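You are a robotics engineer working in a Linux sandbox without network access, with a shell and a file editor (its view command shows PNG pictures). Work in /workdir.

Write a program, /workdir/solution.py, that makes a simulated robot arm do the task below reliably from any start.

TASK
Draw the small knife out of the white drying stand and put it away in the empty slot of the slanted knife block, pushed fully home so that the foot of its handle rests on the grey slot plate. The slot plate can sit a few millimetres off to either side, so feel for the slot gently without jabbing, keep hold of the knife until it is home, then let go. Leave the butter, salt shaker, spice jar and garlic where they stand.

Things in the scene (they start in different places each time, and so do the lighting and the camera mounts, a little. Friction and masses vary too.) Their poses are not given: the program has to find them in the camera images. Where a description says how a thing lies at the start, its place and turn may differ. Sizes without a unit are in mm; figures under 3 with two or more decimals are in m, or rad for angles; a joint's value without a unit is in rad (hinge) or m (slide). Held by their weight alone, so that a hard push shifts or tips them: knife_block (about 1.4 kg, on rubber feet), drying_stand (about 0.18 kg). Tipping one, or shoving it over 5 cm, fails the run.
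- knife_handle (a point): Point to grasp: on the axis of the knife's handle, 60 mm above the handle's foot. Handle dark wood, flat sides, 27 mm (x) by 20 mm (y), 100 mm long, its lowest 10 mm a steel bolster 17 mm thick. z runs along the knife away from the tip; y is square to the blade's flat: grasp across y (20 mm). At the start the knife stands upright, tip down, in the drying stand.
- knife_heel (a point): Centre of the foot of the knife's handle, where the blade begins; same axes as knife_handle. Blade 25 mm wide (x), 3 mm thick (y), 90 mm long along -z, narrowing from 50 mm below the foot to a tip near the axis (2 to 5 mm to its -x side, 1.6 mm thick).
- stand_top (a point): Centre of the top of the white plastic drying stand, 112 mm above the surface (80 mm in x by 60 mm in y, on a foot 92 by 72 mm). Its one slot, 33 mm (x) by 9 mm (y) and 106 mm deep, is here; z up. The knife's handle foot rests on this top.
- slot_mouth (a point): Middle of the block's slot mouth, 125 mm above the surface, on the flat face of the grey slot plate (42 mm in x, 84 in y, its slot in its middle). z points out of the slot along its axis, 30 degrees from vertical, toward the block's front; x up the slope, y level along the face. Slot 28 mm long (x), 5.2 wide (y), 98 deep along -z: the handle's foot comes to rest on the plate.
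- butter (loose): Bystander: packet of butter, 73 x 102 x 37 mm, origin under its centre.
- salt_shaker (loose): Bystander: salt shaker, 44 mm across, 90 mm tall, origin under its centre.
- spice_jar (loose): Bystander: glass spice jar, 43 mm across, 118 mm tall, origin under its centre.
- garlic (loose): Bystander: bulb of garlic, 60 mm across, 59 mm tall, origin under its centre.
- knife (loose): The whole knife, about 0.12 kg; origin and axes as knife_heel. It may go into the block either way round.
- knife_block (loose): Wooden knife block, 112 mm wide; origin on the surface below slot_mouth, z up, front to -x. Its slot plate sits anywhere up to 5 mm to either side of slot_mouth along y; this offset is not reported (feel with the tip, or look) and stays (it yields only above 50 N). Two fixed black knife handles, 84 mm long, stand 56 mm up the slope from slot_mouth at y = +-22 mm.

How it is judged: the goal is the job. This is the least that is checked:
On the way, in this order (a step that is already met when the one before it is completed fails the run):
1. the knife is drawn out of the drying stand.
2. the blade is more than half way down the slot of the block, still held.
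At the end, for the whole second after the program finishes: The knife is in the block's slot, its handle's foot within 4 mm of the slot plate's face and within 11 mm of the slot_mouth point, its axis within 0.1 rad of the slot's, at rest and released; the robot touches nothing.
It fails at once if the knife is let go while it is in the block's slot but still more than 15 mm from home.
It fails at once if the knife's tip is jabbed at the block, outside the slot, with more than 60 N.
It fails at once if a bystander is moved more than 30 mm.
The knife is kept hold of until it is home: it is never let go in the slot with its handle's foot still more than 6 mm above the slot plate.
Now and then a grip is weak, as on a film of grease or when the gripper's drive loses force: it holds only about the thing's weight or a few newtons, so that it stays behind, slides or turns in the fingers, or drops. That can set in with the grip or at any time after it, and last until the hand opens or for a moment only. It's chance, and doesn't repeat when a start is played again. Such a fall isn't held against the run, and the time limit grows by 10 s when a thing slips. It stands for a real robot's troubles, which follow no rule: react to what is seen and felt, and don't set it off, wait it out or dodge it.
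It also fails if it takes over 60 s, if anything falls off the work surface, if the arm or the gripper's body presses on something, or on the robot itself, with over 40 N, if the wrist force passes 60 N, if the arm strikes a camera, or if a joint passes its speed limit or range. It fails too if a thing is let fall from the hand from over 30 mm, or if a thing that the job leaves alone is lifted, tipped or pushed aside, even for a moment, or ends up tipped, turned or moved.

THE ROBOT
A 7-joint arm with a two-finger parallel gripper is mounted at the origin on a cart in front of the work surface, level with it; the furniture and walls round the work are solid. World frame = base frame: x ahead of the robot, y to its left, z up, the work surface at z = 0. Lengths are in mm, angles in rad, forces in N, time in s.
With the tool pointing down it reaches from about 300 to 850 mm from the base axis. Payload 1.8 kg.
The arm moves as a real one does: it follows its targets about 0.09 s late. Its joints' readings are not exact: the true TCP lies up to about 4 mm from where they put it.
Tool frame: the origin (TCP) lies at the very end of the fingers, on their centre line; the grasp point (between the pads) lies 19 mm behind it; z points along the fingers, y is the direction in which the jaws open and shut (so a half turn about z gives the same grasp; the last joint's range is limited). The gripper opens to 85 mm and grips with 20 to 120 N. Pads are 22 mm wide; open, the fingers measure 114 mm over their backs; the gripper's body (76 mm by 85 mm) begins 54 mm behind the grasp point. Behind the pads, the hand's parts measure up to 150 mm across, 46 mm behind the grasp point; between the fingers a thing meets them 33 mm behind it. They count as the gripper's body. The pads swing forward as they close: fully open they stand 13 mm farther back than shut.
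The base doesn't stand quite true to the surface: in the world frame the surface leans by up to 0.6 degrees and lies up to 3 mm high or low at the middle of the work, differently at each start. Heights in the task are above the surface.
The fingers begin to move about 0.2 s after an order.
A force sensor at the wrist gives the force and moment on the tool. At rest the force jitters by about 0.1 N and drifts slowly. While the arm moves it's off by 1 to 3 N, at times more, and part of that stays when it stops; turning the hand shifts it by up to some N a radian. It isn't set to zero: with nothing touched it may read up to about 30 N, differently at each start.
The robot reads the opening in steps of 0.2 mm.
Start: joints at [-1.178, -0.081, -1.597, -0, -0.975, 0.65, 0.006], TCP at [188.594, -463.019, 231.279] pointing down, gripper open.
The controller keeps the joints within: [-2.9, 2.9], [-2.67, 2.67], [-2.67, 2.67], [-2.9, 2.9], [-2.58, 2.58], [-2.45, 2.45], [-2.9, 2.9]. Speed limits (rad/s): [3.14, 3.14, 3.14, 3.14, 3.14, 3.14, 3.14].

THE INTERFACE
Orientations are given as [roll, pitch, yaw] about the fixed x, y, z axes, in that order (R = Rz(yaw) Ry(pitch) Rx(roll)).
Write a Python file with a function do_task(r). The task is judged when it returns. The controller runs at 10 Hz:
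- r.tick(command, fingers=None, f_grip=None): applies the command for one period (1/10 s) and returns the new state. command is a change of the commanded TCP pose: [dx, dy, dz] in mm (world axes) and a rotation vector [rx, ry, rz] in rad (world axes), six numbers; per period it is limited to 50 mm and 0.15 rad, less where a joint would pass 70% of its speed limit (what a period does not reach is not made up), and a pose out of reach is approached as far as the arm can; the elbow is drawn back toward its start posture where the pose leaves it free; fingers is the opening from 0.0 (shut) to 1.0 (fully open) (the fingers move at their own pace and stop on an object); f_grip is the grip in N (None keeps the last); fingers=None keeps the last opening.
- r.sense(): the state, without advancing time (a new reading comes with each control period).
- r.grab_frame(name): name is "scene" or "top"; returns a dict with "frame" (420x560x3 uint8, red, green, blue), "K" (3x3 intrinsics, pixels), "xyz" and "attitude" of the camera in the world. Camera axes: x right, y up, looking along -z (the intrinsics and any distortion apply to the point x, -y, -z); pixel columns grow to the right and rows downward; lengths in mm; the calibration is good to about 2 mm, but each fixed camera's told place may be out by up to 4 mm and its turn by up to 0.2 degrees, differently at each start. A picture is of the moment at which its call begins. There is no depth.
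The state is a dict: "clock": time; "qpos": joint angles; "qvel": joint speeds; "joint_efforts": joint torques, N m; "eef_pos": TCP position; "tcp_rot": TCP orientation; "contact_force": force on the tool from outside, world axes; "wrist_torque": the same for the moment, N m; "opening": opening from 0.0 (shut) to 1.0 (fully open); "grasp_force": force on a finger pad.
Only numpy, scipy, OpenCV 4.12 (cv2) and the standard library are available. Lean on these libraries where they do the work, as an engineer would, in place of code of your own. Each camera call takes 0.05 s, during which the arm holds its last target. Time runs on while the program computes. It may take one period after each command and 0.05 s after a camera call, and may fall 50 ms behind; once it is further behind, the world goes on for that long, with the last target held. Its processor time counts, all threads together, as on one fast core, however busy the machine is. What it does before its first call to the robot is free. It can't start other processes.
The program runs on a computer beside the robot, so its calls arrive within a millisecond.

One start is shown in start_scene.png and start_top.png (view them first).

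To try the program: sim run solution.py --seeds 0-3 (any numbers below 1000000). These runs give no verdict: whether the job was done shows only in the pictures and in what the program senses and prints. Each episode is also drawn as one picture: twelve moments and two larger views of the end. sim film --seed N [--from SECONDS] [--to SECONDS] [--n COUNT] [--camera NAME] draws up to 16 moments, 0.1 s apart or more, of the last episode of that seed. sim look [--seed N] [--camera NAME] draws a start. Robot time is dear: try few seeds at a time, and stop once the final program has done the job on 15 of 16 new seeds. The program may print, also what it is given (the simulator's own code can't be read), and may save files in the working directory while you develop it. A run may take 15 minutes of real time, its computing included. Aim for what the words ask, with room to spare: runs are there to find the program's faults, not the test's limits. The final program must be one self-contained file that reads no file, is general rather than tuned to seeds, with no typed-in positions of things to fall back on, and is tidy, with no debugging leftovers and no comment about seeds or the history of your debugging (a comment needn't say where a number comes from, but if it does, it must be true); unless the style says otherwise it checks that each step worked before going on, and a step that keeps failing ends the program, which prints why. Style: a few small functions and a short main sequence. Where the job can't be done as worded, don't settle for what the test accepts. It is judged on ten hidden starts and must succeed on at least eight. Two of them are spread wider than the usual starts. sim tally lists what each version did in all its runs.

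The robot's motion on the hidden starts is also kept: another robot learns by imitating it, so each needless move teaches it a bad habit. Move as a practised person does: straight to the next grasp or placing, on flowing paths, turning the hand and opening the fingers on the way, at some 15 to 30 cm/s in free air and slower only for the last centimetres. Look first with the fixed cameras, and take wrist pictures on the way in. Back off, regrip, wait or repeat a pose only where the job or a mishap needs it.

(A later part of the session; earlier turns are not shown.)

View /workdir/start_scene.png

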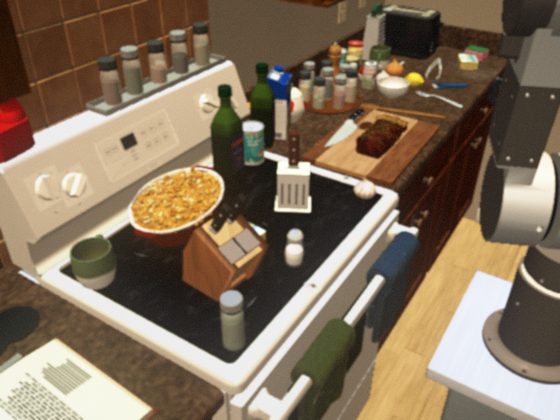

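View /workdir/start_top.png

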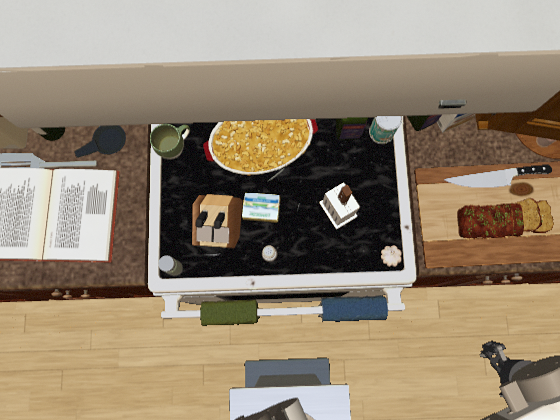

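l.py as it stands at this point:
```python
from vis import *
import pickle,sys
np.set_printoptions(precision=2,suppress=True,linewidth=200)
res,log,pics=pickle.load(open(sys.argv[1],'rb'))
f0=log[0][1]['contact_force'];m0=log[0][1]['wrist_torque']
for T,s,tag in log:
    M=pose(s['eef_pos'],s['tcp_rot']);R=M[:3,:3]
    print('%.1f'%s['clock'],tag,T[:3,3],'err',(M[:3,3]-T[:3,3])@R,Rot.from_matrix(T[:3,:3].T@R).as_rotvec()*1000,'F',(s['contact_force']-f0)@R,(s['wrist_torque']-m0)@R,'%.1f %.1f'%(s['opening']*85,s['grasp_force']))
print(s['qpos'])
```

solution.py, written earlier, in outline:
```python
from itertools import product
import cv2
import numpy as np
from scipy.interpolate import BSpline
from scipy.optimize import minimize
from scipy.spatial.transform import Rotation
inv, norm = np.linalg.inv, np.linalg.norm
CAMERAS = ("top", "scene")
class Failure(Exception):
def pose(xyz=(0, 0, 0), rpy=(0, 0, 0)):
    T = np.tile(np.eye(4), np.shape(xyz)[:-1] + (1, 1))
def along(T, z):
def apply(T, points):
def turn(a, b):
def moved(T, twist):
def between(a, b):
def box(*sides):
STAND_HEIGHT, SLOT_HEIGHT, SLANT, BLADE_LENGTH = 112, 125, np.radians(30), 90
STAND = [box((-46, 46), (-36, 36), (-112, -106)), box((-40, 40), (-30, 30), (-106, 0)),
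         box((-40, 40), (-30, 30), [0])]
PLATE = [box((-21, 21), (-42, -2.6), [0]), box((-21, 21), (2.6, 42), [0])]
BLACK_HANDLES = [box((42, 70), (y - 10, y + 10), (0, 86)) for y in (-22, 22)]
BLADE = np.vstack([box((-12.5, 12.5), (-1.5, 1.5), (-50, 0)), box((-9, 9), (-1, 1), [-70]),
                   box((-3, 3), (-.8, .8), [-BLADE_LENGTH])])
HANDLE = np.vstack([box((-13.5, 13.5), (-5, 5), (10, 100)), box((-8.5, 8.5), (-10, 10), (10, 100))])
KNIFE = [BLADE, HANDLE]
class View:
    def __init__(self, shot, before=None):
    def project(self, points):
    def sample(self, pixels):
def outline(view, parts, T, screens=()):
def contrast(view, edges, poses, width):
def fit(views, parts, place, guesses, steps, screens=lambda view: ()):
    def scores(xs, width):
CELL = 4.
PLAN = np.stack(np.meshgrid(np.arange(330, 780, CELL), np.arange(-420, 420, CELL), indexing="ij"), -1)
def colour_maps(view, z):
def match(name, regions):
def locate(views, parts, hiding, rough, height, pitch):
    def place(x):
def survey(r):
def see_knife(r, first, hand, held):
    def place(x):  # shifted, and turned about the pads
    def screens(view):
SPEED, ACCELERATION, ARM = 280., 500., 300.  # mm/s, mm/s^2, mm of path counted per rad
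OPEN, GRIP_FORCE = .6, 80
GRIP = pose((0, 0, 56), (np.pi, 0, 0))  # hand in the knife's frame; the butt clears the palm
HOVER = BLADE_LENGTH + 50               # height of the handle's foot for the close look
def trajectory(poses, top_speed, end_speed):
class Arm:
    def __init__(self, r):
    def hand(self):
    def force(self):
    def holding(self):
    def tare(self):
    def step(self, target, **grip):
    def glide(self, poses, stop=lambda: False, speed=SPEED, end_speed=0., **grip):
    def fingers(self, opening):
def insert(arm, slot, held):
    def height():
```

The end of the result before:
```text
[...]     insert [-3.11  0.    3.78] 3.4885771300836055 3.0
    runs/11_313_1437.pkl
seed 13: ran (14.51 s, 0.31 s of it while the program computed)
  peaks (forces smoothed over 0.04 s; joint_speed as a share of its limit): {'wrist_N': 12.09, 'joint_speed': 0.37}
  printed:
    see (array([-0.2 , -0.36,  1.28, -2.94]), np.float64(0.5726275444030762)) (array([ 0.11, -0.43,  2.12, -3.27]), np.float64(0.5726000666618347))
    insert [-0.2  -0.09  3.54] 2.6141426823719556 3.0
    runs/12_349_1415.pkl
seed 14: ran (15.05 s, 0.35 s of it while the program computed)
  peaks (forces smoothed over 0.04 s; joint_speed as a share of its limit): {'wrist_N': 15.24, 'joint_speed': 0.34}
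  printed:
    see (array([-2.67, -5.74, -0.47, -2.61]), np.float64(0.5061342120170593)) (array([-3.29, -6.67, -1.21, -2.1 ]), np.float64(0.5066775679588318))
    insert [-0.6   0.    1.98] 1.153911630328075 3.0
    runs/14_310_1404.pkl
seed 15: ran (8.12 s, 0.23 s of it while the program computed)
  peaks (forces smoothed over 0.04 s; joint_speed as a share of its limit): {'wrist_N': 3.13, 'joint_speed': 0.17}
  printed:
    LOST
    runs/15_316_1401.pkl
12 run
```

```bash
cd /workdir; python3 l.py runs/15_* | tail -32;  python3 l.py runs/10_* | sed -n '40,150p'
```

```bash
cd /workdir; cat > show.py <<'E'
from solution import *
import solution as S,pickle,sys
np.set_printoptions(precision=2,suppress=True,linewidth=200)
rows=[]
class R:
    def __init__(s,p): s.p=list(p)
    def grab_frame(s,n): return s.p.pop(0)[2]
    def sense(s): return s.p[0][1]
F=S.fit; calls=[]
def fit2(views,parts,place,g,st,screens=lambda v:()):
    x,sc=F(views,parts,place,g,st,screens); calls.append((views,parts,place(x),screens,sc)); return x,sc
S.fit=fit2
def draw(v,parts,T,scr):
    uv=v.project(T[:3,3]).astype(int); im=cv2.resize(cv2.getRectSubPix(v.image,(81,81),(float(uv[0]),float(uv[1]))),None,fx=4,fy=4,interpolation=cv2.INTER_CUBIC)
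    for q in (v.project(apply(T,outline(v,parts,T,scr(v))[0]))-uv+40.5)*4: im[int(np.clip(q[1],0,323)),int(np.clip(q[0],0,323))]=(0,255,0)
    return im
if __name__=='__main__':
  for f in sys.argv[1:]:
    _,log,pics=pickle.load(open(f,'rb')); r=R(pics); calls.clear()
    stand,slot,first=survey(r); s=r.sense(); hand=pose(s['eef_pos'],s['tcp_rot'])
    held=see_knife(r,first,hand,inv(GRIP))
    row=[draw(c[0][0],c[1],slot,c[3]) for c in calls[2:4]]+[draw(v,KNIFE,hand@held,calls[-1][3]) for v in calls[-1][0]]
    row+=[draw(View(r.grab_frame(n),b),[HANDLE],slot,lambda v:()) for n,b in zip(CAMERAS,first)]
    rows.append(np.hstack(row))
  cv2.imwrite('a.png',np.vstack(rows)[...,::-1].clip(0,255).astype('u1'))
E
python3 show.py runs/{10,11,7,4,13}_*
```

View /workdir/a.png

```text
3.7 glide [645.27  47.38 250.8 ] err [  3.87  -0.16 -18.97] [3.35 9.65 0.47] F [-1.02  0.25 -2.93] [ 0.1   0.02 -0.06] 50.9 0.0
3.8 glide [645.27  47.38 229.15] err [  2.86  -0.3  -21.21] [ 2.65  6.96 -0.27] F [-1.54 -0.08 -0.85] [ 0.15  0.01 -0.06] 50.9 0.0
3.9 glide [645.27  47.38 206.97] err [  1.71   0.39 -19.98] [1.49 3.03 0.27] F [-0.55  0.43 -1.34] [ 0.1   0.01 -0.07] 50.9 0.0
4.0 glide [645.27  47.38 189.71] err [  0.93   0.26 -15.05] [ 1.1   0.77 -0.07] F [-0.31 -0.18 -0.36] [ 0.14 -0.02 -0.05] 50.9 0.0
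4.1 glide [645.27  47.38 177.39] err [ 0.78  0.54 -9.92] [ 0.77 -0.11  0.14] F [-0.36  0.76 -0.77] [ 0.13  0.   -0.05] 50.9 0.0
4.2 glide [645.27  47.38 170.03] err [ 1.01  0.35 -5.69] [ 0.96  0.41 -0.14] F [-0.71 -0.26  0.19] [ 0.14  0.02 -0.06] 50.9 0.0
4.3 glide [645.27  47.38 167.51] err [ 1.22  0.36 -1.86] [ 1.07  0.94 -0.06] F [-0.35  0.75 -0.41] [ 0.13  0.02 -0.07] 50.9 0.0
4.4 fingers [645.3   47.37 167.5 ] err [ 1.54  0.27 -0.23] [ 1.28  1.99 -0.06] F [-0.47  0.53 -0.85] [ 0.13  0.02 -0.06] 50.9 0.0
4.5 fingers [645.3   47.37 167.5 ] err [ 2.1   0.26 -0.72] [ 1.26  3.66 -0.18] F [-0.6   0.36 -1.09] [ 0.14  0.03 -0.07] 50.9 0.0
4.6 fingers [645.3   47.37 167.5 ] err [ 1.89  0.43 -0.33] [ 1.04  2.99 -0.13] F [-0.6   0.42 -0.81] [ 0.12  0.01 -0.06] 37.8 0.0
4.7 fingers [645.3   47.37 167.5 ] err [ 2.12  0.34 -0.66] [ 1.18  3.71 -0.32] F [-0.39  0.29 -0.91] [ 0.11  0.01 -0.06] 22.9 0.0
4.8 fingers [645.3   47.37 167.5 ] err [ 2.29  0.43 -0.66] [ 1.04  4.09 -0.28] F [-0.3   0.34 -0.02] [ 0.07  0.01 -0.06] 19.0 78.0
4.9 fingers [645.3   47.37 167.5 ] err [ 2.3   0.36 -0.63] [ 1.19  4.13 -0.31] F [-0.25 -0.01 -1.29] [ 0.11 -0.02 -0.06] 19.0 78.0
5.0 glide [645.3   47.37 170.63] err [2.19 0.48 2.79] [ 0.91  3.76 -0.28] F [-0.18  0.65 -2.31] [-0.02  0.04 -0.07] 19.6 24.0
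5.1 glide [645.3   47.37 177.44] err [1.82 0.54 9.59] [ 0.78  2.49 -0.19] F [ 0.63 -0.03 -0.94] [ 0.14  0.08 -0.05] 19.8 4.7
5.2 glide [645.29  47.37 189.67] err [-1.53  1.17 18.45] [-1.97 -8.99 -0.38] F [-0.6   0.1   1.33] [ 0.16  0.   -0.07] 19.8 4.4
5.3 glide [645.29  47.38 206.87] err [-0.71  1.21 20.15] [-1.75 -7.1  -0.2 ] F [-0.51  0.73 -0.21] [ 0.07  0.   -0.07] 19.8 2.7
5.4 glide [645.28  47.38 229.  ] err [ 1.45  0.52 19.36] [ 0.28  0.42 -0.37] F [-0.4   0.49 -1.21] [ 0.12  0.03 -0.06] 19.6 3.1
5.5 glide [645.28  47.38 254.47] err [ 2.01  0.39 20.35] [ 0.97  3.01 -0.37] F [-0.6  -0.07 -0.61] [ 0.12  0.01 -0.07] 3.8 0.0
5.6  [645.32  47.37 254.48] err [ 4.52 -0.05 -3.07] [ 2.96 12.21 -0.24] F [-0.47  0.21 -2.64] [ 0.13  0.02 -0.05] 0.0 0.0
5.7  [645.32  47.37 254.48] err [ 4.2  -0.32 -4.37] [ 3.21 11.47 -0.52] F [-0.59  0.23 -0.61] [ 0.13  0.01 -0.06] 0.0 0.0
5.8  [645.32  47.37 254.48] err [ 1.64  0.66 -2.16] [ 1.14  3.8  -0.08] F [-1.57  1.32  0.1 ] [ 0.09 -0.05 -0.06] 0.0 0.0
5.9  [645.32  47.37 254.48] err [ 2.57  0.1  -3.98] [ 2.1   7.48 -0.58] F [-0.35  0.85 -1.33] [ 0.15 -0.02 -0.04] 0.0 0.0
6.0  [645.32  47.37 254.48] err [ 1.11  0.78 -1.24] [ 0.78  2.32 -0.11] F [-1.02  0.12 -0.17] [ 0.09 -0.03 -0.07] 0.0 0.0
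6.1  [645.32  47.37 254.48] err [ 1.78  0.35 -2.58] [ 1.47  5.08 -0.51] F [-0.37  0.   -1.6 ] [ 0.14  0.03 -0.05] 0.0 0.0
6.2  [645.32  47.37 254.48] err [ 1.02  0.73 -1.1 ] [ 0.75  2.25 -0.23] F [-0.34 -0.1  -0.81] [ 0.11  0.   -0.07] 0.0 0.0
6.3  [645.32  47.37 254.48] err [ 0.96  0.64 -1.26] [ 0.72  2.19 -0.39] F [-0.36 -0.12 -1.3 ] [ 0.13  0.02 -0.06] 0.0 0.0
6.4  [645.32  47.37 254.48] err [ 0.82  0.71 -0.77] [ 0.52  1.38 -0.33] F [-0.22 -0.   -0.96] [ 0.13  0.01 -0.07] 0.0 0.0
6.5  [645.32  47.37 254.48] err [ 0.91  0.71 -0.36] [ 0.44  1.15 -0.31] F [-0.13  0.12 -0.74] [ 0.13  0.01 -0.07] 0.0 0.0
6.6  [645.32  47.37 254.48] err [ 1.06  0.61 -0.18] [ 0.52  1.34 -0.38] F [-0.29  0.08 -0.92] [ 0.13  0.01 -0.07] 0.0 0.0
6.7  [645.32  47.37 254.48] err [ 1.24  0.64 -0.21] [ 0.58  1.71 -0.28] F [-0.29  0.25 -1.12] [ 0.13  0.02 -0.06] 0.0 0.0
[ 0.08  0.33 -1.14  0.   -0.82  0.85  0.26]
4.3 fingers [ 598.83 -205.09  167.62] err [ 1.09  2.12 -0.55] [-0.55  3.94 -0.35] F [-0.72 -0.6  -1.12] [ 0.04 -0.01 -0.02] 50.9 0.0
4.4 fingers [ 598.83 -205.09  167.62] err [ 0.84  2.01 -0.15] [-0.05  3.38 -0.22] F [-0.67 -0.55 -0.53] [ 0.04 -0.02 -0.02] 37.8 0.0
4.5 fingers [ 598.83 -205.09  167.62] err [ 1.16  2.2  -0.47] [-0.77  4.17 -0.33] F [-0.39 -0.63 -0.85] [ 0.02  0.01 -0.01] 22.9 0.1
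4.6 fingers [ 598.83 -205.09  167.62] err [ 1.29  2.32 -0.64] [-0.92  4.59 -0.22] F [-0.82 -0.83 -1.43] [-0.01 -0.05 -0.02] 19.0 78.2
4.7 fingers [ 598.83 -205.09  167.62] err [ 1.3   2.32 -0.62] [-0.98  4.62 -0.26] F [-0.64 -0.66 -2.96] [-0.02 -0.08 -0.03] 19.0 78.2
4.8 glide [ 598.83 -205.09  170.76] err [1.28 2.31 2.53] [-0.97  4.64 -0.23] F [-0.69 -0.69 -2.5 ] [-0.03 -0.06 -0.03] 19.0 78.2
4.9 glide [ 598.83 -205.08  177.65] err [1.13 2.17 9.39] [-0.41  4.17 -0.2 ] F [ 0.36  0.21 -0.24] [-0.07  0.1  -0.03] 19.0 78.1
5.0 glide [ 598.82 -205.08  190.  ] err [-1.99 -0.69 19.06] [ 9.22 -6.37 -0.18] F [-0.56 -1.17  2.35] [ 0.05  0.11 -0.03] 19.0 78.1
5.1 glide [ 598.82 -205.07  207.38] err [-1.34 -0.29 20.87] [ 8.24 -5.08 -0.41] F [-0.37 -1.2   1.63] [ 0.04 -0.02 -0.03] 19.0 78.1
5.2 glide [ 598.81 -205.07  229.73] err [ 0.56  1.53 19.85] [ 2.33  1.53 -0.42] F [-0.54 -0.42  0.48] [ 0.02 -0.01 -0.03] 19.0 78.1
5.3 glide [ 598.81 -205.06  254.57] err [ 1.07  1.82 20.01] [ 0.55  3.67 -0.71] F [-1.   -0.59  0.79] [ 0.05  0.   -0.02] 19.0 78.1
5.4 glide [ 598.81 -205.06  274.91] err [ 1.25  2.19 15.67] [-0.86  5.07 -0.66] F [-0.66 -0.74  0.33] [ 0.04 -0.04 -0.02] 19.0 78.1
5.5 glide [ 598.8  -205.05  290.28] err [ 1.79  2.49 10.53] [-2.53  7.04 -0.91] F [-0.03 -1.33 -0.88] [ 0.04  0.   -0.02] 19.0 78.2
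5.6 glide [ 598.51 -204.58  300.73] err [1.53 2.89 6.84] [-1.95  5.8  -1.66] F [-0.31 -0.13  0.35] [ 0.02 -0.01 -0.01] 19.0 78.2
5.7 glide [ 594.71 -198.31  308.36] err [1.83 8.97 6.39] [ 0.   -3.   -6.52] F [-0.15  1.01  0.98] [-0.17  0.06 -0.03] 19.0 78.2
5.8 glide [ 587.72 -186.78  313.67] err [ 2.47 13.53  2.72] [  3.68 -11.6  -13.43] F [-1.65  0.25 -0.32] [-0.03 -0.02 -0.02] 19.0 78.2
5.9 glide [ 578.29 -171.23  317.42] err [ 4.53 17.63 -0.93] [  2.29 -13.24 -19.93] F [-0.32  0.7   0.86] [-0.05  0.02 -0.01] 19.0 78.1
6.0 glide [ 566.66 -152.04  319.98] err [ 5.32 20.38 -1.63] [  4.58 -19.14 -25.21] F [-0.1   0.32  0.45] [-0.01 -0.04 -0.  ] 19.0 78.1
6.1 glide [ 554.35 -131.74  321.43] err [ 6.21 20.83 -2.96] [  5.26 -20.68 -27.92] F [-0.96 -0.71  1.37] [ 0.06 -0.11 -0.  ] 19.0 78.1
6.2 glide [ 542.02 -111.42  322.07] err [ 7.04 20.44 -4.14] [  4.97 -19.83 -28.63] F [-1.32 -0.96 -0.27] [ 0.07 -0.16  0.02] 19.0 78.1
6.3 glide [529.69 -91.09 322.17] err [ 7.74 20.03 -4.45] [  5.11 -19.49 -28.7 ] F [-1.02 -0.44  0.06] [ 0.07 -0.2   0.02] 19.0 78.1
6.4 glide [517.37 -70.77 321.87] err [ 8.79 18.85 -4.45] [  7.35 -18.5  -28.49] F [-0.61 -0.75 -0.02] [ 0.06 -0.23  0.04] 19.0 78.1
6.5 glide [505.04 -50.45 321.24] err [ 9.95 16.78 -4.3 ] [ 11.34 -17.4  -28.43] F [-0.8  -1.06  0.45] [ 0.1  -0.26  0.05] 19.0 78.1
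6.6 glide [492.77 -30.07 320.42] err [10.32 16.75 -4.11] [ 11.24 -17.69 -27.63] F [ 0.13  1.06 -0.01] [ 0.05 -0.31  0.07] 19.0 78.1
6.7 glide [480.72  -9.48 319.58] err [10.53 16.58 -3.77] [ 11.64 -17.8  -26.64] F [-1.91  0.51  0.37] [ 0.05 -0.35  0.07] 19.0 78.1
6.8 glide [468.96  11.41 318.75] err [10.64 16.54 -3.4 ] [ 12.05 -17.93 -25.41] F [-1.42  0.64  0.35] [ 0.05 -0.39  0.07] 19.0 78.1
6.9 glide [457.55  32.63 317.91] err [10.71 16.6  -3.02] [ 12.52 -18.09 -23.96] F [-1.25  0.47 -0.04] [ 0.03 -0.43  0.08] 19.0 78.1
7.0 glide [446.6   54.29 317.08] err [10.68 16.8  -2.65] [ 13.09 -18.4  -22.28] F [-1.15 -0.46 -0.38] [ 0.03 -0.46  0.09] 19.0 78.1
7.1 glide [436.3   76.5  316.24] err [10.53 17.15 -2.3 ] [ 13.74 -18.8  -20.4 ] F [-2.01 -0.45 -0.24] [ 0.02 -0.5   0.08] 19.0 78.1
7.2 glide [426.94  99.48 315.41] err [10.18 17.69 -2.02] [ 14.45 -19.18 -18.34] F [-1.16  0.59 -0.99] [-0.   -0.53  0.12] 19.0 78.1
7.3 glide [419.19 123.5  314.6 ] err [ 9.73 18.23 -1.94] [ 15.95 -17.83 -15.87] F [-1.91 -0.44  0.21] [-0.04 -0.65  0.12] 19.0 78.1
7.4 glide [414.99 146.12 313.91] err [ 7.75 16.12 -3.02] [ 19.8  -11.67 -11.47] F [-1.91 -1.04  0.64] [ 0.14 -0.64  0.13] 19.0 78.1
7.5 glide [416.06 165.31 313.45] err [ 2.56 15.65 -5.99] [16.99 -5.36 -3.12] F [-1.68 -0.72 -1.75] [ 0.1  -0.66  0.12] 19.0 78.1
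7.6 glide [421.66 184.68 312.22] err [-4.26 18.27 -4.47] [ 8.35 -5.72  0.72] F [-3.08 -1.17  1.17] [ 0.03 -0.8   0.12] 19.0 78.1
7.7 glide [427.7  200.57 308.77] err [-2.92 15.28 -6.3 ] [ 8.75 -2.97  2.74] F [-0.91 -1.4   0.65] [ 0.13 -0.56  0.12] 19.0 78.1
7.8 glide [433.44 209.83 303.04] err [-2.34  9.64 -7.82] [ 8.29 -3.07  2.7 ] F [-1.02 -1.83  0.67] [ 0.18 -0.55  0.13] 19.0 78.1
7.9 glide [437.42 212.24 297.35] err [-2.81  5.17 -6.94] [ 3.04 -5.31  2.07] F [-1.25 -1.6   0.45] [ 0.13 -0.56  0.12] 19.0 78.1
8.0 glide [438.69 212.21 295.21] err [-2.49  1.16 -3.18] [ 2.38 -3.65 -1.18] F [-0.72 -1.01  0.68] [ 0.12 -0.59  0.13] 19.0 78.1
8.1  [438.64 212.2  295.2 ] err [-0.26  0.04 -1.29] [ 3.18  0.15 -0.64] F [-0.96 -0.58 -0.07] [ 0.05 -0.54  0.12] 19.0 78.1
8.4 insert/glide [440.41 211.89 293.86] err [ 0.02  0.18 -0.95] [ 1.13 -0.21 -0.4 ] F [-1.45 -0.47 -0.11] [ 0.02 -0.61  0.13] 19.0 78.1
8.5 insert/glide [445.05 211.06 290.03] err [ 0.37 -0.52 -4.66] [ 2.89 -0.73  1.07] F [-1.25 -0.46 -0.87] [ 0.03 -0.61  0.12] 19.0 78.1
8.6 insert/glide [449.82 210.2  285.54] err [ 0.78 -0.64 -4.89] [2.84 0.09 1.8 ] F [-0.82 -1.02 -0.26] [ 0.04 -0.56  0.12] 19.0 78.8
8.7 insert/glide [454.27 209.39 280.66] err [-0.52  0.59 -3.39] [-0.97 -1.86  0.57] F [-0.86 -0.1   0.84] [ 0.02 -0.52  0.12] 19.8 16.7
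8.8 insert/glide [458.31 208.64 275.37] err [-0.49  0.72 -3.04] [-1.44 -1.39 -0.19] F [-1.46 -0.82  0.19] [ 0.06 -0.62  0.13] 19.0 79.1
8.9 insert/glide [461.67 208.01 270.05] err [ 0.14  0.69 -2.78] [-1.35  0.1  -0.56] F [-0.89 -0.31  0.34] [ 0.05 -0.59  0.13] 19.0 79.1
9.0 insert [463.97 207.57 265.98] err [ 0.19  0.92 -1.34] [-1.98  0.46 -0.97] F [-0.94 -0.9   0.15] [ 0.04 -0.59  0.12] 19.0 79.1
9.1 insert [465.51 207.28 263.27] err [ 0.24  1.11 -0.06] [-2.42  0.71 -1.25] F [-1.12 -0.29  0.76] [ 0.03 -0.59  0.14] 19.0 79.1
9.2 insert [466.54 207.08 261.46] err [0.54 0.96 0.52] [-1.92  1.37 -1.3 ] F [-0.94 -0.22  0.6 ] [ 0.03 -0.58  0.12] 19.0 79.1
9.3 insert [467.25 206.94 260.21] err [0.7  0.88 0.84] [-1.64  1.71 -1.34] F [-1.22 -0.1  -1.32] [ 0.02 -0.6   0.13] 19.0 79.3
9.4 insert [467.78 206.84 259.27] err [1.09 0.81 0.34] [-1.49  2.   -1.04] F [-1.68  0.16 -5.72] [-0.11 -0.87  0.11] 19.0 80.2
9.5 insert [467.93 207.63 259.27] err [1.23 1.47 0.82] [-1.54  2.09 -1.2 ] F [-1.54  0.6  -9.43] [-0.27 -0.93  0.1 ] 19.0 80.7
9.6 insert [467.99 208.43 259.42] err [1.17 2.06 1.41] [-2.14  1.83 -1.91] F [ -0.89   0.25 -13.05] [-0.36 -0.84  0.09] 19.0 81.2
9.7 insert [467.88 209.27 259.89] err [1.08 2.71 2.31] [-2.71  1.56 -1.53] F [ -0.46   1.14 -15.89] [-0.44 -0.75  0.09] 19.0 81.6
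9.8 insert [467.62 210.13 260.6 ] err [1.   3.42 3.4 ] [-3.21  1.36 -0.53] F [  0.02   1.42 -17.65] [-0.5  -0.67  0.09] 19.0 81.8
9.9 insert [466.98 209.44 261.47] err [0.72 2.4  4.42] [-3.47  1.14 -0.82] F [  0.47   1.65 -15.73] [-0.66 -0.48  0.08] 19.0 81.6
10.0 insert [466.43 208.73 262.17] err [0.72 1.59 5.2 ] [-3.44  1.15 -0.81] F [  0.43   1.56 -16.13] [-0.65 -0.5   0.08] 19.0 81.6
10.1 insert [465.87 208.02 262.91] err [0.69 0.82 5.99] [-3.24  1.2  -0.66] F [  0.2    1.39 -14.44] [-0.62 -0.52  0.08] 19.0 81.6
10.2 insert [465.38 207.3  263.5 ] err [0.61 0.31 6.29] [-2.56  1.37 -1.04] F [-0.66  0.29 -9.  ] [-0.23 -0.54  0.11] 19.0 80.8
10.3 insert [465.17 206.53 263.61] err [ 0.62 -0.14  5.88] [-2.    1.58 -1.41] F [-0.74 -0.36 -5.67] [ 0.02 -0.58  0.13] 19.0 80.3
10.4 insert [465.02 205.74 263.61] err [ 0.53 -0.29  5.28] [-1.89  1.61 -1.89] F [-0.63 -1.53 -2.62] [ 0.27 -0.52  0.13] 19.0 79.9
10.5 insert [464.87 204.96 263.61] err [0.04 0.93 4.48] [-4.64  0.36 -2.13] F [-1.45 -0.42  0.02] [ 0.02 -0.64  0.13] 19.0 79.4
10.6 insert [465.48 204.84 262.52] err [0.48 1.51 2.21] [-4.11  1.17 -1.93] F [-0.78 -0.1  -0.26] [ 0.02 -0.6   0.13] 19.0 79.4
10.7 insert [466.1  204.72 261.44] err [0.65 0.77 1.15] [-1.88  1.98 -2.23] F [-1.22 -0.26  0.08] [ 0.03 -0.59  0.13] 19.0 79.4
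10.8 insert [466.72 204.6  260.35] err [ 0.8  -0.08 -0.25] [ 0.5   2.38 -2.08] F [-1.14 -0.69 -0.24] [ 0.04 -0.59  0.13] 19.0 79.4
10.9 insert [467.33 204.49 259.28] err [ 1.14 -0.12 -1.12] [ 1.52  2.93 -1.33] F [-0.64 -0.8   0.18] [ 0.05 -0.58  0.13] 19.0 79.4
11.0 insert [467.95 204.37 258.17] err [ 0.98  0.46 -1.25] [ 0.91  2.48 -0.68] F [-0.62 -1.23 -3.28] [ 0.07 -0.6   0.12] 19.0 79.9
11.1 insert [467.8  203.58 258.17] err [ 1.3  -0.54 -0.39] [ 1.47  2.61 -0.42] F [-1.05 -0.79 -8.1 ] [ 0.08 -0.79  0.13] 19.0 80.4
11.2 insert [467.63 202.8  258.21] err [ 1.21 -1.01  0.84] [ 1.87  2.79 -0.93] F [-0.67 -0.88 -4.5 ] [ 0.31 -0.43  0.13] 19.0 80.1
11.3 insert [467.48 202.01 258.21] err [ 1.11 -1.55  1.85] [ 2.44  3.13 -1.82] F [ 0.45 -1.7  -3.33] [ 0.56 -0.28  0.14] 19.0 79.8
11.4 insert [467.33 201.23 258.21] err [ 1.14 -2.2   2.24] [ 2.91  2.97 -2.18] F [ 0.66 -2.01 -5.45] [ 0.74 -0.23  0.15] 19.0 80.2
11.5 insert [467.48 202.01 258.21] err [ 1.13 -1.22  2.38] [ 3.31  2.96 -2.06] F [ 0.91 -2.56 -4.94] [ 0.9  -0.19  0.16] 19.0 80.1
11.6 insert [467.63 202.8  258.21] err [ 1.12 -0.43  2.39] [ 3.28  2.94 -2.11] F [ 1.07 -2.29 -5.05] [ 0.87 -0.19  0.16] 19.0 80.1
11.7 insert [467.78 203.58 258.21] err [1.12 0.38 2.39] [ 3.24  2.93 -0.81] F [ 1.19 -2.18 -5.26] [ 0.86 -0.19  0.15] 19.0 80.1
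11.8 insert [467.93 204.37 258.21] err [1.08 1.22 2.38] [2.99 2.76 1.13] F [ 1.04 -2.77 -5.19] [ 0.98 -0.12  0.15] 19.0 80.1
11.9 insert [468.08 205.16 258.21] err [0.82 1.79 2.52] [1.83 2.31 1.14] F [ 2.34 -2.44 -9.45] [0.78 0.25 0.14] 19.0 80.7
12.0 insert [468.14 205.96 258.37] err [0.51 2.29 2.89] [0.71 1.69 0.92] F [ 3.   -1.8  -9.37] [0.55 0.55 0.12] 19.0 80.8
12.1 insert [468.2  206.76 258.52] err [0.28 2.77 3.07] [-0.39  1.04  0.96] F [ 3.82 -1.14 -8.51] [0.33 0.79 0.12] 19.0 80.6
12.2 insert [468.31 207.56 258.61] err [0.17 3.3  3.14] [-1.59  0.67  0.94] F [ 4.37 -0.65 -7.92] [0.19 0.91 0.11] 19.0 80.6
12.3 insert [468.44 208.35 258.64] err [0.1  3.83 3.17] [-2.83  0.37  0.89] F [ 4.29 -0.23 -8.09] [0.06 0.95 0.1 ] 19.0 80.6
12.4 insert [468.56 209.14 258.68] err [-0.03  4.35  3.21] [-4.1  -0.07  0.85] F [ 4.1   0.01 -8.76] [-0.06  0.97  0.08] 19.0 80.6
12.5 insert [468.66 209.93 258.78] err [-0.18  4.87  3.32] [-5.37 -0.54  0.8 ] F [ 3.96  0.35 -9.  ] [-0.18  0.98  0.08] 19.0 80.6
12.6 insert [468.74 210.73 258.91] err [-0.37  5.39  3.42] [-6.67 -1.08  0.73] F [ 4.1   0.31 -8.91] [-0.28  0.98  0.06] 19.0 80.6
12.7 insert [468.82 211.53 259.02] err [-0.58  5.91  3.52] [-7.96 -1.65  0.64] F [ 4.29  0.4  -9.17] [-0.39  0.97  0.06] 19.0 80.6
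12.8 insert [468.89 212.33 259.16] err [-0.77  6.42  3.64] [-9.25 -2.18  0.57] F [ 4.32  0.95 -8.98] [-0.51  0.97  0.05] 19.0 80.6
12.9 insert [468.97 213.13 259.28] err [-1.    6.95  3.74] [-10.57  -2.77   0.47] F [ 4.06  1.08 -9.16] [-0.63  0.96  0.05] 19.0 80.6
13.0 insert [469.04 213.93 259.42] err [-1.2   7.46  3.87] [-11.87  -3.32   0.38] F [ 4.11  1.67 -9.04] [-0.75  0.96  0.03] 19.0 80.6
13.1 insert [468.82 213.16 259.55] err [-1.37  6.47  3.98] [-12.63  -3.73   0.12] F [ 3.78  1.81 -9.51] [-0.8   0.92  0.04] 19.0 80.6
13.2 insert [468.58 212.39 259.72] err [-1.34  5.69  4.17] [-12.59  -3.65   0.17] F [ 4.17  1.9  -8.85] [-0.79  0.97  0.03] 19.0 80.6
13.3 insert [468.36 211.62 259.83] err [-1.36  4.88  4.28] [-12.6   -3.7   -0.03] F [ 4.06  2.09 -8.83] [-0.78  0.93  0.03] 19.0 80.6
13.4 insert [468.15 210.84 259.94] err [-1.4   4.1   4.35] [-12.35  -3.68  -1.24] F [ 3.76  1.76 -7.07] [-0.69  0.89  0.04] 19.0 80.6
13.5 insert [468.   210.06 259.94] err [-1.64  3.42  4.14] [-11.85  -3.95  -2.09] F [ 2.59  1.36 -3.22] [-0.52  0.55  0.05] 19.0 79.9
13.6 insert [467.85 209.27 259.94] err [-1.83  2.78  3.9 ] [-11.08  -4.    -3.05] F [1.39 0.81 2.26] [-0.41  0.23  0.06] 19.0 79.2
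13.7 insert [468.68 209.11 258.92] err [-1.76  2.99  2.46] [-9.55 -3.   -3.38] F [0.11 1.35 3.68] [-0.5   0.03  0.05] 19.0 79.1
13.8 insert [469.3  208.9  257.79] err [-0.53  3.04  1.51] [-8.21 -0.99 -2.55] F [1.94 1.93 1.89] [-0.74  0.32  0.05] 19.0 79.1
13.9 insert [470.18 208.51 256.83] err [-0.16  2.94  0.47] [-6.88 -0.25 -1.43] F [ 1.81  2.54 -1.27] [-0.97  0.39  0.03] 19.0 79.5
14.0 insert [470.9  208.04 256.05] err [ 0.21  2.76 -0.38] [-5.64  0.03 -0.29] F [ 1.58  2.95 -5.9 ] [-1.18  0.18  0.  ] 19.0 80.2
14.1 insert [470.75 207.26 256.05] err [ 0.61  2.05 -0.16] [-4.83 -0.08  0.23] F [  0.98   3.22 -10.41] [-1.27 -0.14  0.  ] 19.0 80.6
14.2 insert [470.47 206.5  256.29] err [0.56 1.33 0.48] [-4.36 -0.25 -0.45] F [  0.69   3.43 -12.56] [-1.21 -0.17  0.  ] 19.0 80.8
14.3 insert [470.07 205.76 256.72] err [0.51 0.66 1.08] [-3.61 -0.21 -0.99] F [  0.64   3.07 -11.47] [-1.09 -0.19  0.01] 19.0 81.0
14.4 insert [469.73 205.01 257.05] err [0.43 0.09 1.4 ] [-2.44  0.02 -1.27] F [ 0.67  2.67 -8.56] [-0.97 -0.17  0.02] 19.0 80.7
14.5 insert [469.54 204.23 257.13] err [ 0.39 -0.46  1.45] [-1.24  0.28 -1.42] F [ 0.28  2.31 -7.15] [-0.84 -0.2   0.02] 19.0 80.5
14.6 insert [469.39 203.44 257.13] err [ 0.42 -1.01  1.43] [-0.02  0.54 -1.44] F [-0.01  1.97 -6.6 ] [-0.73 -0.29  0.03] 19.0 80.5
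14.7 insert [469.24 202.66 257.13] err [ 0.47 -1.56  1.43] [ 1.2   0.79 -1.41] F [-0.06  1.64 -6.49] [-0.62 -0.37  0.05] 19.0 80.4
14.8 insert [469.09 201.87 257.13] err [ 0.52 -2.1   1.43] [ 2.42  1.05 -1.4 ] F [-0.19  1.38 -6.46] [-0.49 -0.47  0.05] 19.0 80.4
14.9 insert [468.94 201.09 257.13] err [ 0.59 -2.47  1.45] [ 3.76  1.58 -1.27] F [-0.16  0.28 -6.96] [-0.15 -0.59  0.08] 19.0 80.4
15.0 insert [468.79 200.3  257.13] err [ 0.66 -2.8   1.47] [ 5.04  2.09 -1.08] F [-0.88 -0.81 -6.81] [ 0.28 -0.74  0.09] 19.0 80.4
15.1 insert [468.64 199.51 257.13] err [ 0.73 -3.13  1.48] [ 6.16  2.51 -0.91] F [-1.07 -2.36 -7.01] [ 0.74 -0.86  0.12] 19.0 80.4
15.2 insert [468.49 198.73 257.13] err [ 0.78 -3.47  1.49] [ 7.16  2.83 -0.75] F [-1.66 -3.71 -6.84] [ 1.24 -1.02  0.16] 19.0 80.3
15.3 insert [468.34 197.94 257.13] err [ 0.8  -3.95  1.49] [ 8.41  3.04 -0.56] F [-1.73 -4.29 -6.8 ] [ 1.43 -1.1   0.17] 19.0 80.3
15.4 insert [468.19 197.16 257.13] err [ 0.82 -4.45  1.49] [ 9.65  3.26 -0.47] F [-2.35 -4.89 -6.45] [ 1.62 -1.17  0.18] 19.0 80.2
15.5 insert [468.34 197.94 257.13] err [ 0.81 -3.46  1.47] [10.34  3.4  -0.26] F [-2.44 -5.13 -6.19] [ 1.69 -1.18  0.18] 19.0 80.1
```

```text
see (array([-7.44,  0.08, -0.21, -1.82]), np.float64(0.5065139532089233)) (array([-7.34, -0.02, -0.2 , -1.86]), np.float64(0.5085710883140564))
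see (array([-4.59, -2.76, -2.83, -7.06]), np.float64(0.528648853302002)) (array([-3.9 , -2.67, -3.02, -7.58]), np.float64(0.5315896272659302))
see (array([ 3.02, -0.33, -3.89,  0.31]), np.float64(0.5343307852745056)) (array([ 3.04, -0.39, -3.89,  0.25]), np.float64(0.5338758826255798))
see (array([ 3.97, -1.43,  1.44, -5.12]), np.float64(0.5098788142204285)) (array([ 6.83, -0.2 ,  3.74, -7.28]), np.float64(0.4853912889957428))
see (array([ 6.25, -2.41, -5.68, -3.19]), np.float64(0.6317084431648254)) (array([ 6.18, -2.4 , -5.73, -3.1 ]), np.float64(0.6218903660774231))
```

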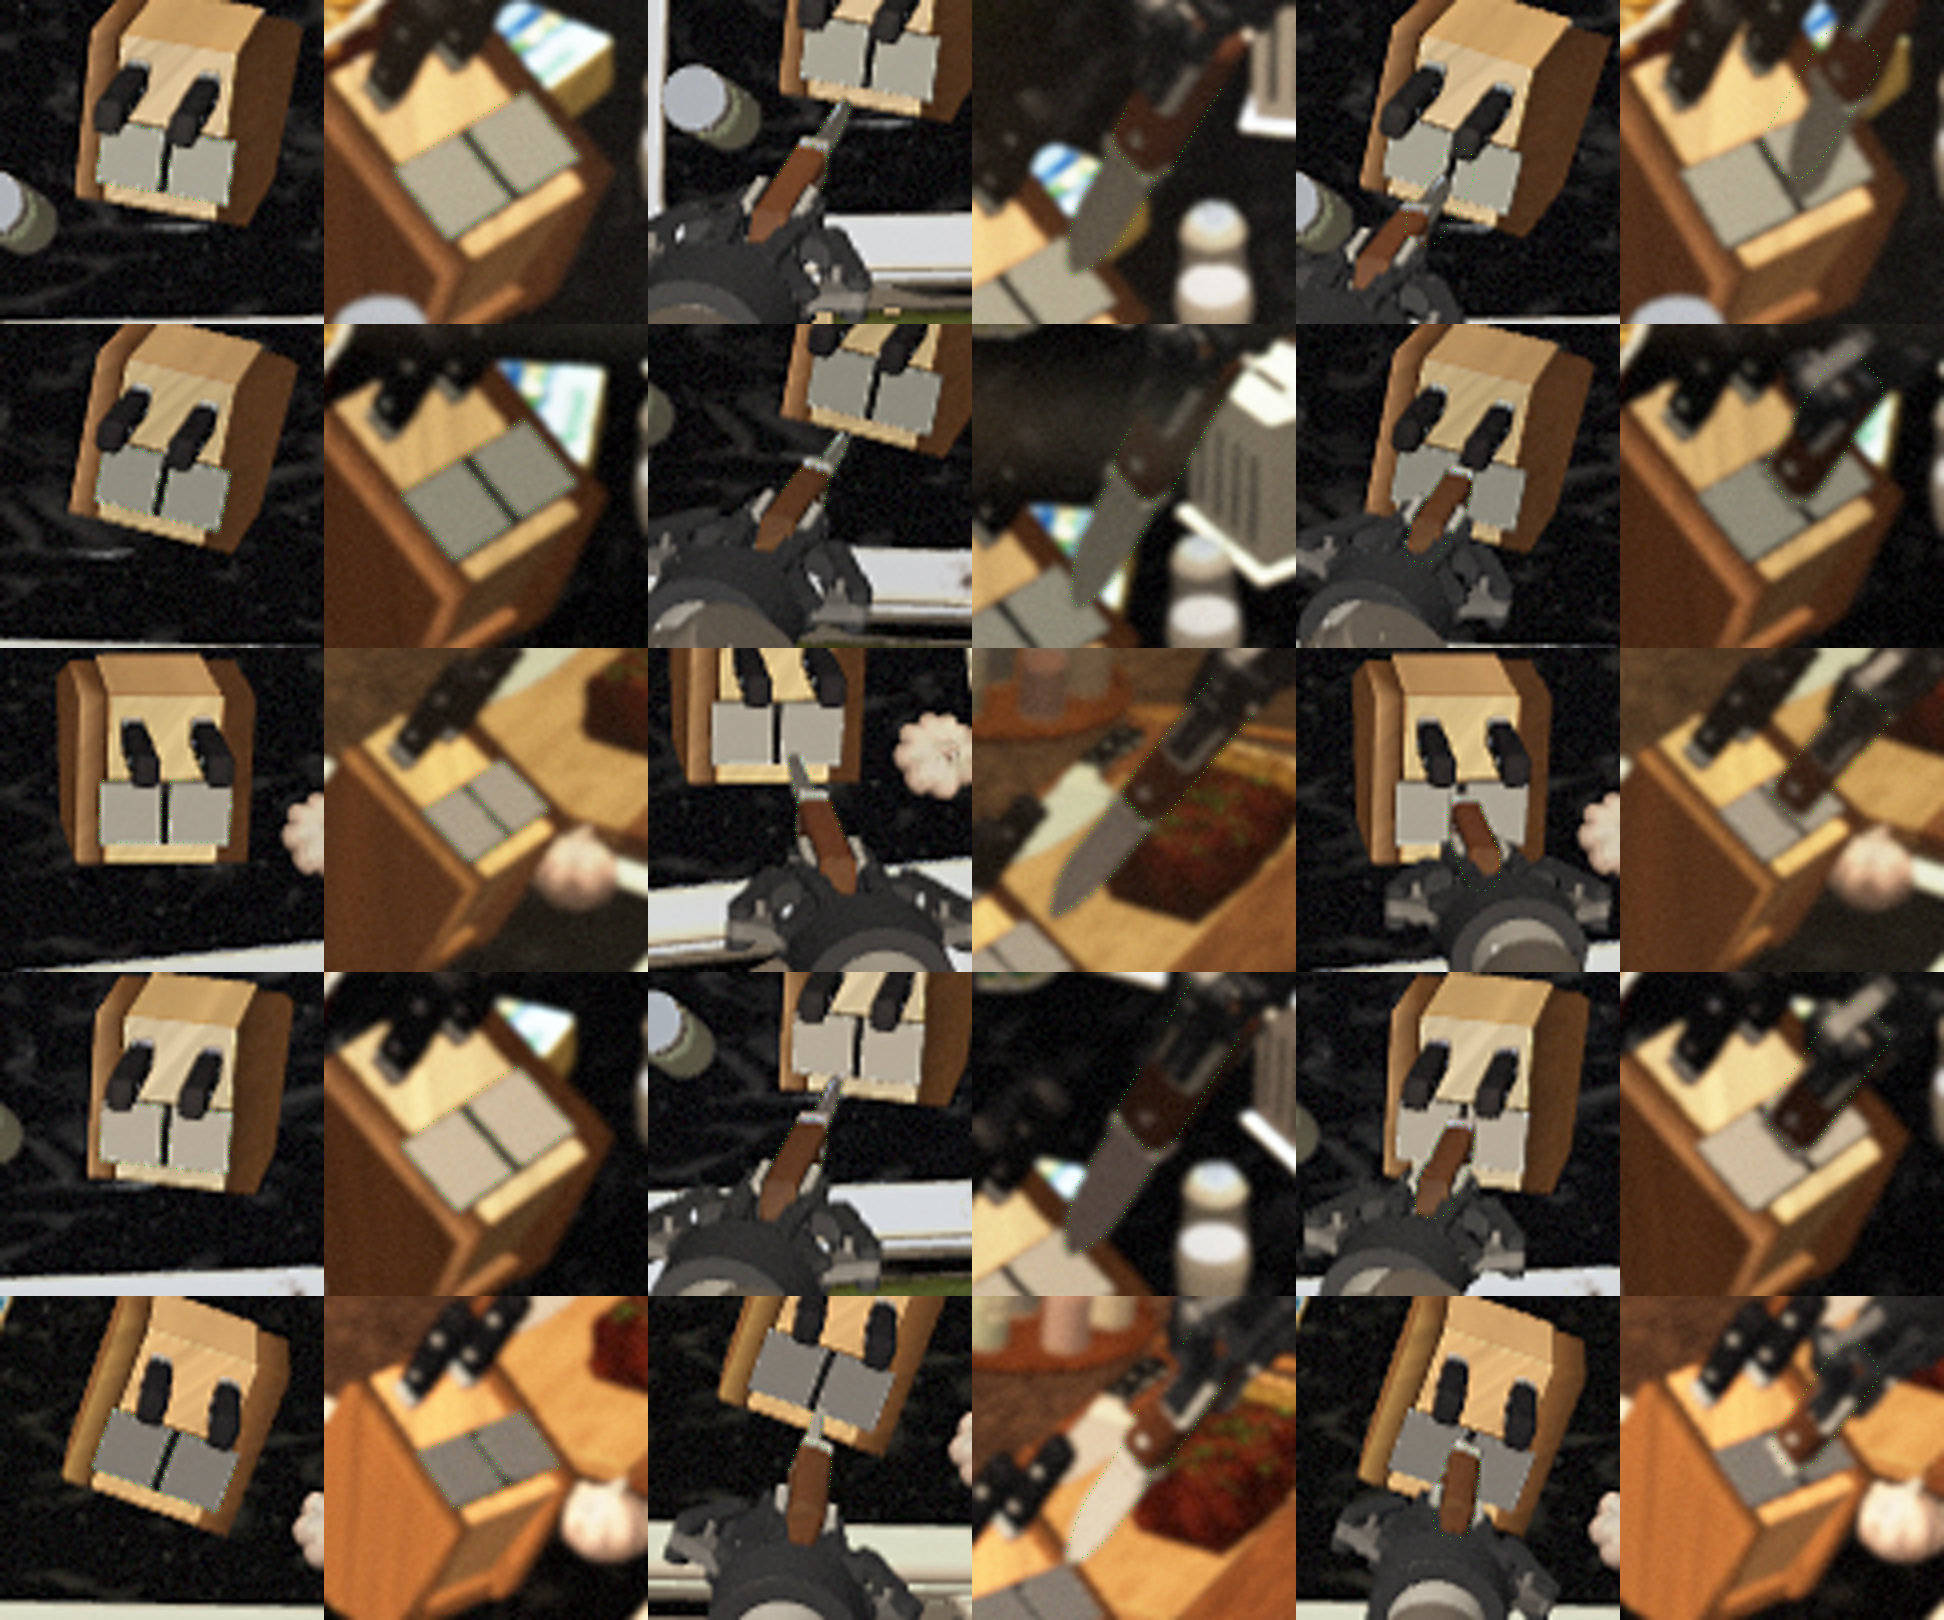

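```bash
cd /workdir; cat > ev.py <<'E'
import solution as S,pickle,glob,io,contextlib,numpy as np,cv2
from solution import pose,inv,box
np.set_printoptions(precision=2,suppress=True,linewidth=200)
class R:
    def __init__(s,p): s.p=list(p)
    def grab_frame(s,n): return s.p.pop(0)[2]
    def sense(s): return s.p[0][1]
D=[pickle.load(open(glob.glob('runs/%d_*'%k)[0],'rb')) for k in range(15) if k!=10]
def ev(name,verbose=False):
    out=[]
    for _,log,pics in D:
        r=R(pics); stand,slot,first=S.survey(r); s=r.sense(); hand=pose(s['eef_pos'],s['tcp_rot'])
        with contextlib.redirect_stdout(io.StringIO()): held=S.see_knife(r,first,hand,inv(S.GRIP))
        e=[l for l in log if l[2]=='insert'][-1][1]; K=inv(slot)@pose(e['eef_pos'],e['tcp_rot'])@held
        out.append([*K[:3,3],100*S.turn(inv(S.GRIP),held)[1]])
    out=np.array(out); print(name,'mean',out.mean(0),'sd',out.std(0),'max',abs(out-out.mean(0)).max(0))
    if verbose: print(out)
I=S.View.__init__
def gamma(g,blur=0):
    def init(s,shot,before=None):
        I(s,shot,before); s.image=(255*(s.image/255)**g).astype('f4')
        if blur: s.image=cv2.GaussianBlur(s.image,(0,0),blur)
    S.View.__init__=init
def model(tip=90,mid=9,w=12.5,z0=10,c=5,hw=13.5,hy=10):
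    S.KNIFE[:]=[np.vstack([box((-w,w),(-1.5,1.5),(-50,0)),box((-mid,mid),(-1,1),[-70]),box((-3,3),(-.8,.8),[-tip])]),
     np.vstack([box((-hw,hw),(-hy+c,hy-c),(z0,100)),box((-hw+c,hw-c),(-hy,hy),(z0,100))])]
if __name__=='__main__':
    ev('base',1)
    for g in (1.3,1.6): gamma(g); ev('g%.1f'%g)
    gamma(1,.6); ev('blur')
    gamma(1)
    for k in (dict(z0=8),dict(z0=12),dict(mid=7.5),dict(mid=10.5),dict(c=3),dict(c=7),dict(tip=87),dict(w=11.5),dict(hw=12.5)): model(**k); ev(str(k))
E
python3 ev.py
```

```text
base mean [-0.21  0.1   3.39 -2.1 ] sd [0.63 0.57 1.18 2.  ] max [1.   1.23 1.9  5.48]
[[-0.94  1.33  2.21 -0.68]
 [-1.11  0.95  1.54 -0.62]
 [-0.38  0.83  2.02 -1.26]
 [ 0.6  -0.17  2.24 -1.25]
 [ 0.26 -0.12  3.43 -5.12]
 [-0.24 -0.34  4.21 -1.6 ]
 [-0.85  0.43  5.02 -0.87]
 [ 0.73 -0.43  5.3   0.31]
 [-1.21  0.18  3.36 -0.69]
 [-0.03 -0.5   3.38 -1.97]
 [-0.58 -0.1   4.12 -7.58]
 [ 0.35 -0.41  3.53 -2.55]
 [ 0.53  0.31  4.95 -3.19]
 [-0.02 -0.56  2.21 -2.33]]
g1.3 mean [-0.1   0.03  2.93 -2.08] sd [0.84 0.65 1.4  2.03] max [1.8  1.36 2.44 4.98]
Traceback (most recent call last):
  File "/workdir/ev.py", line 29, in <module>
    for g in (1.3,1.6): gamma(g); ev('g%.1f'%g)
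                                  ~~^^^^^^^^^^^
  File "/workdir/ev.py", line 12, in ev
    r=R(pics); stand,slot,first=S.survey(r); s=r.sense(); hand=pose(s['eef_pos'],s['tcp_rot'])
                                ~~~~~~~~^^^
  File "/workdir/solution.py", line 200, in survey
    rough = match("slot plate", [
  File "/workdir/solution.py", line 168, in match
    raise Failure(f"cannot find the {name}")
solution.Failure: cannot find the slot plate
```

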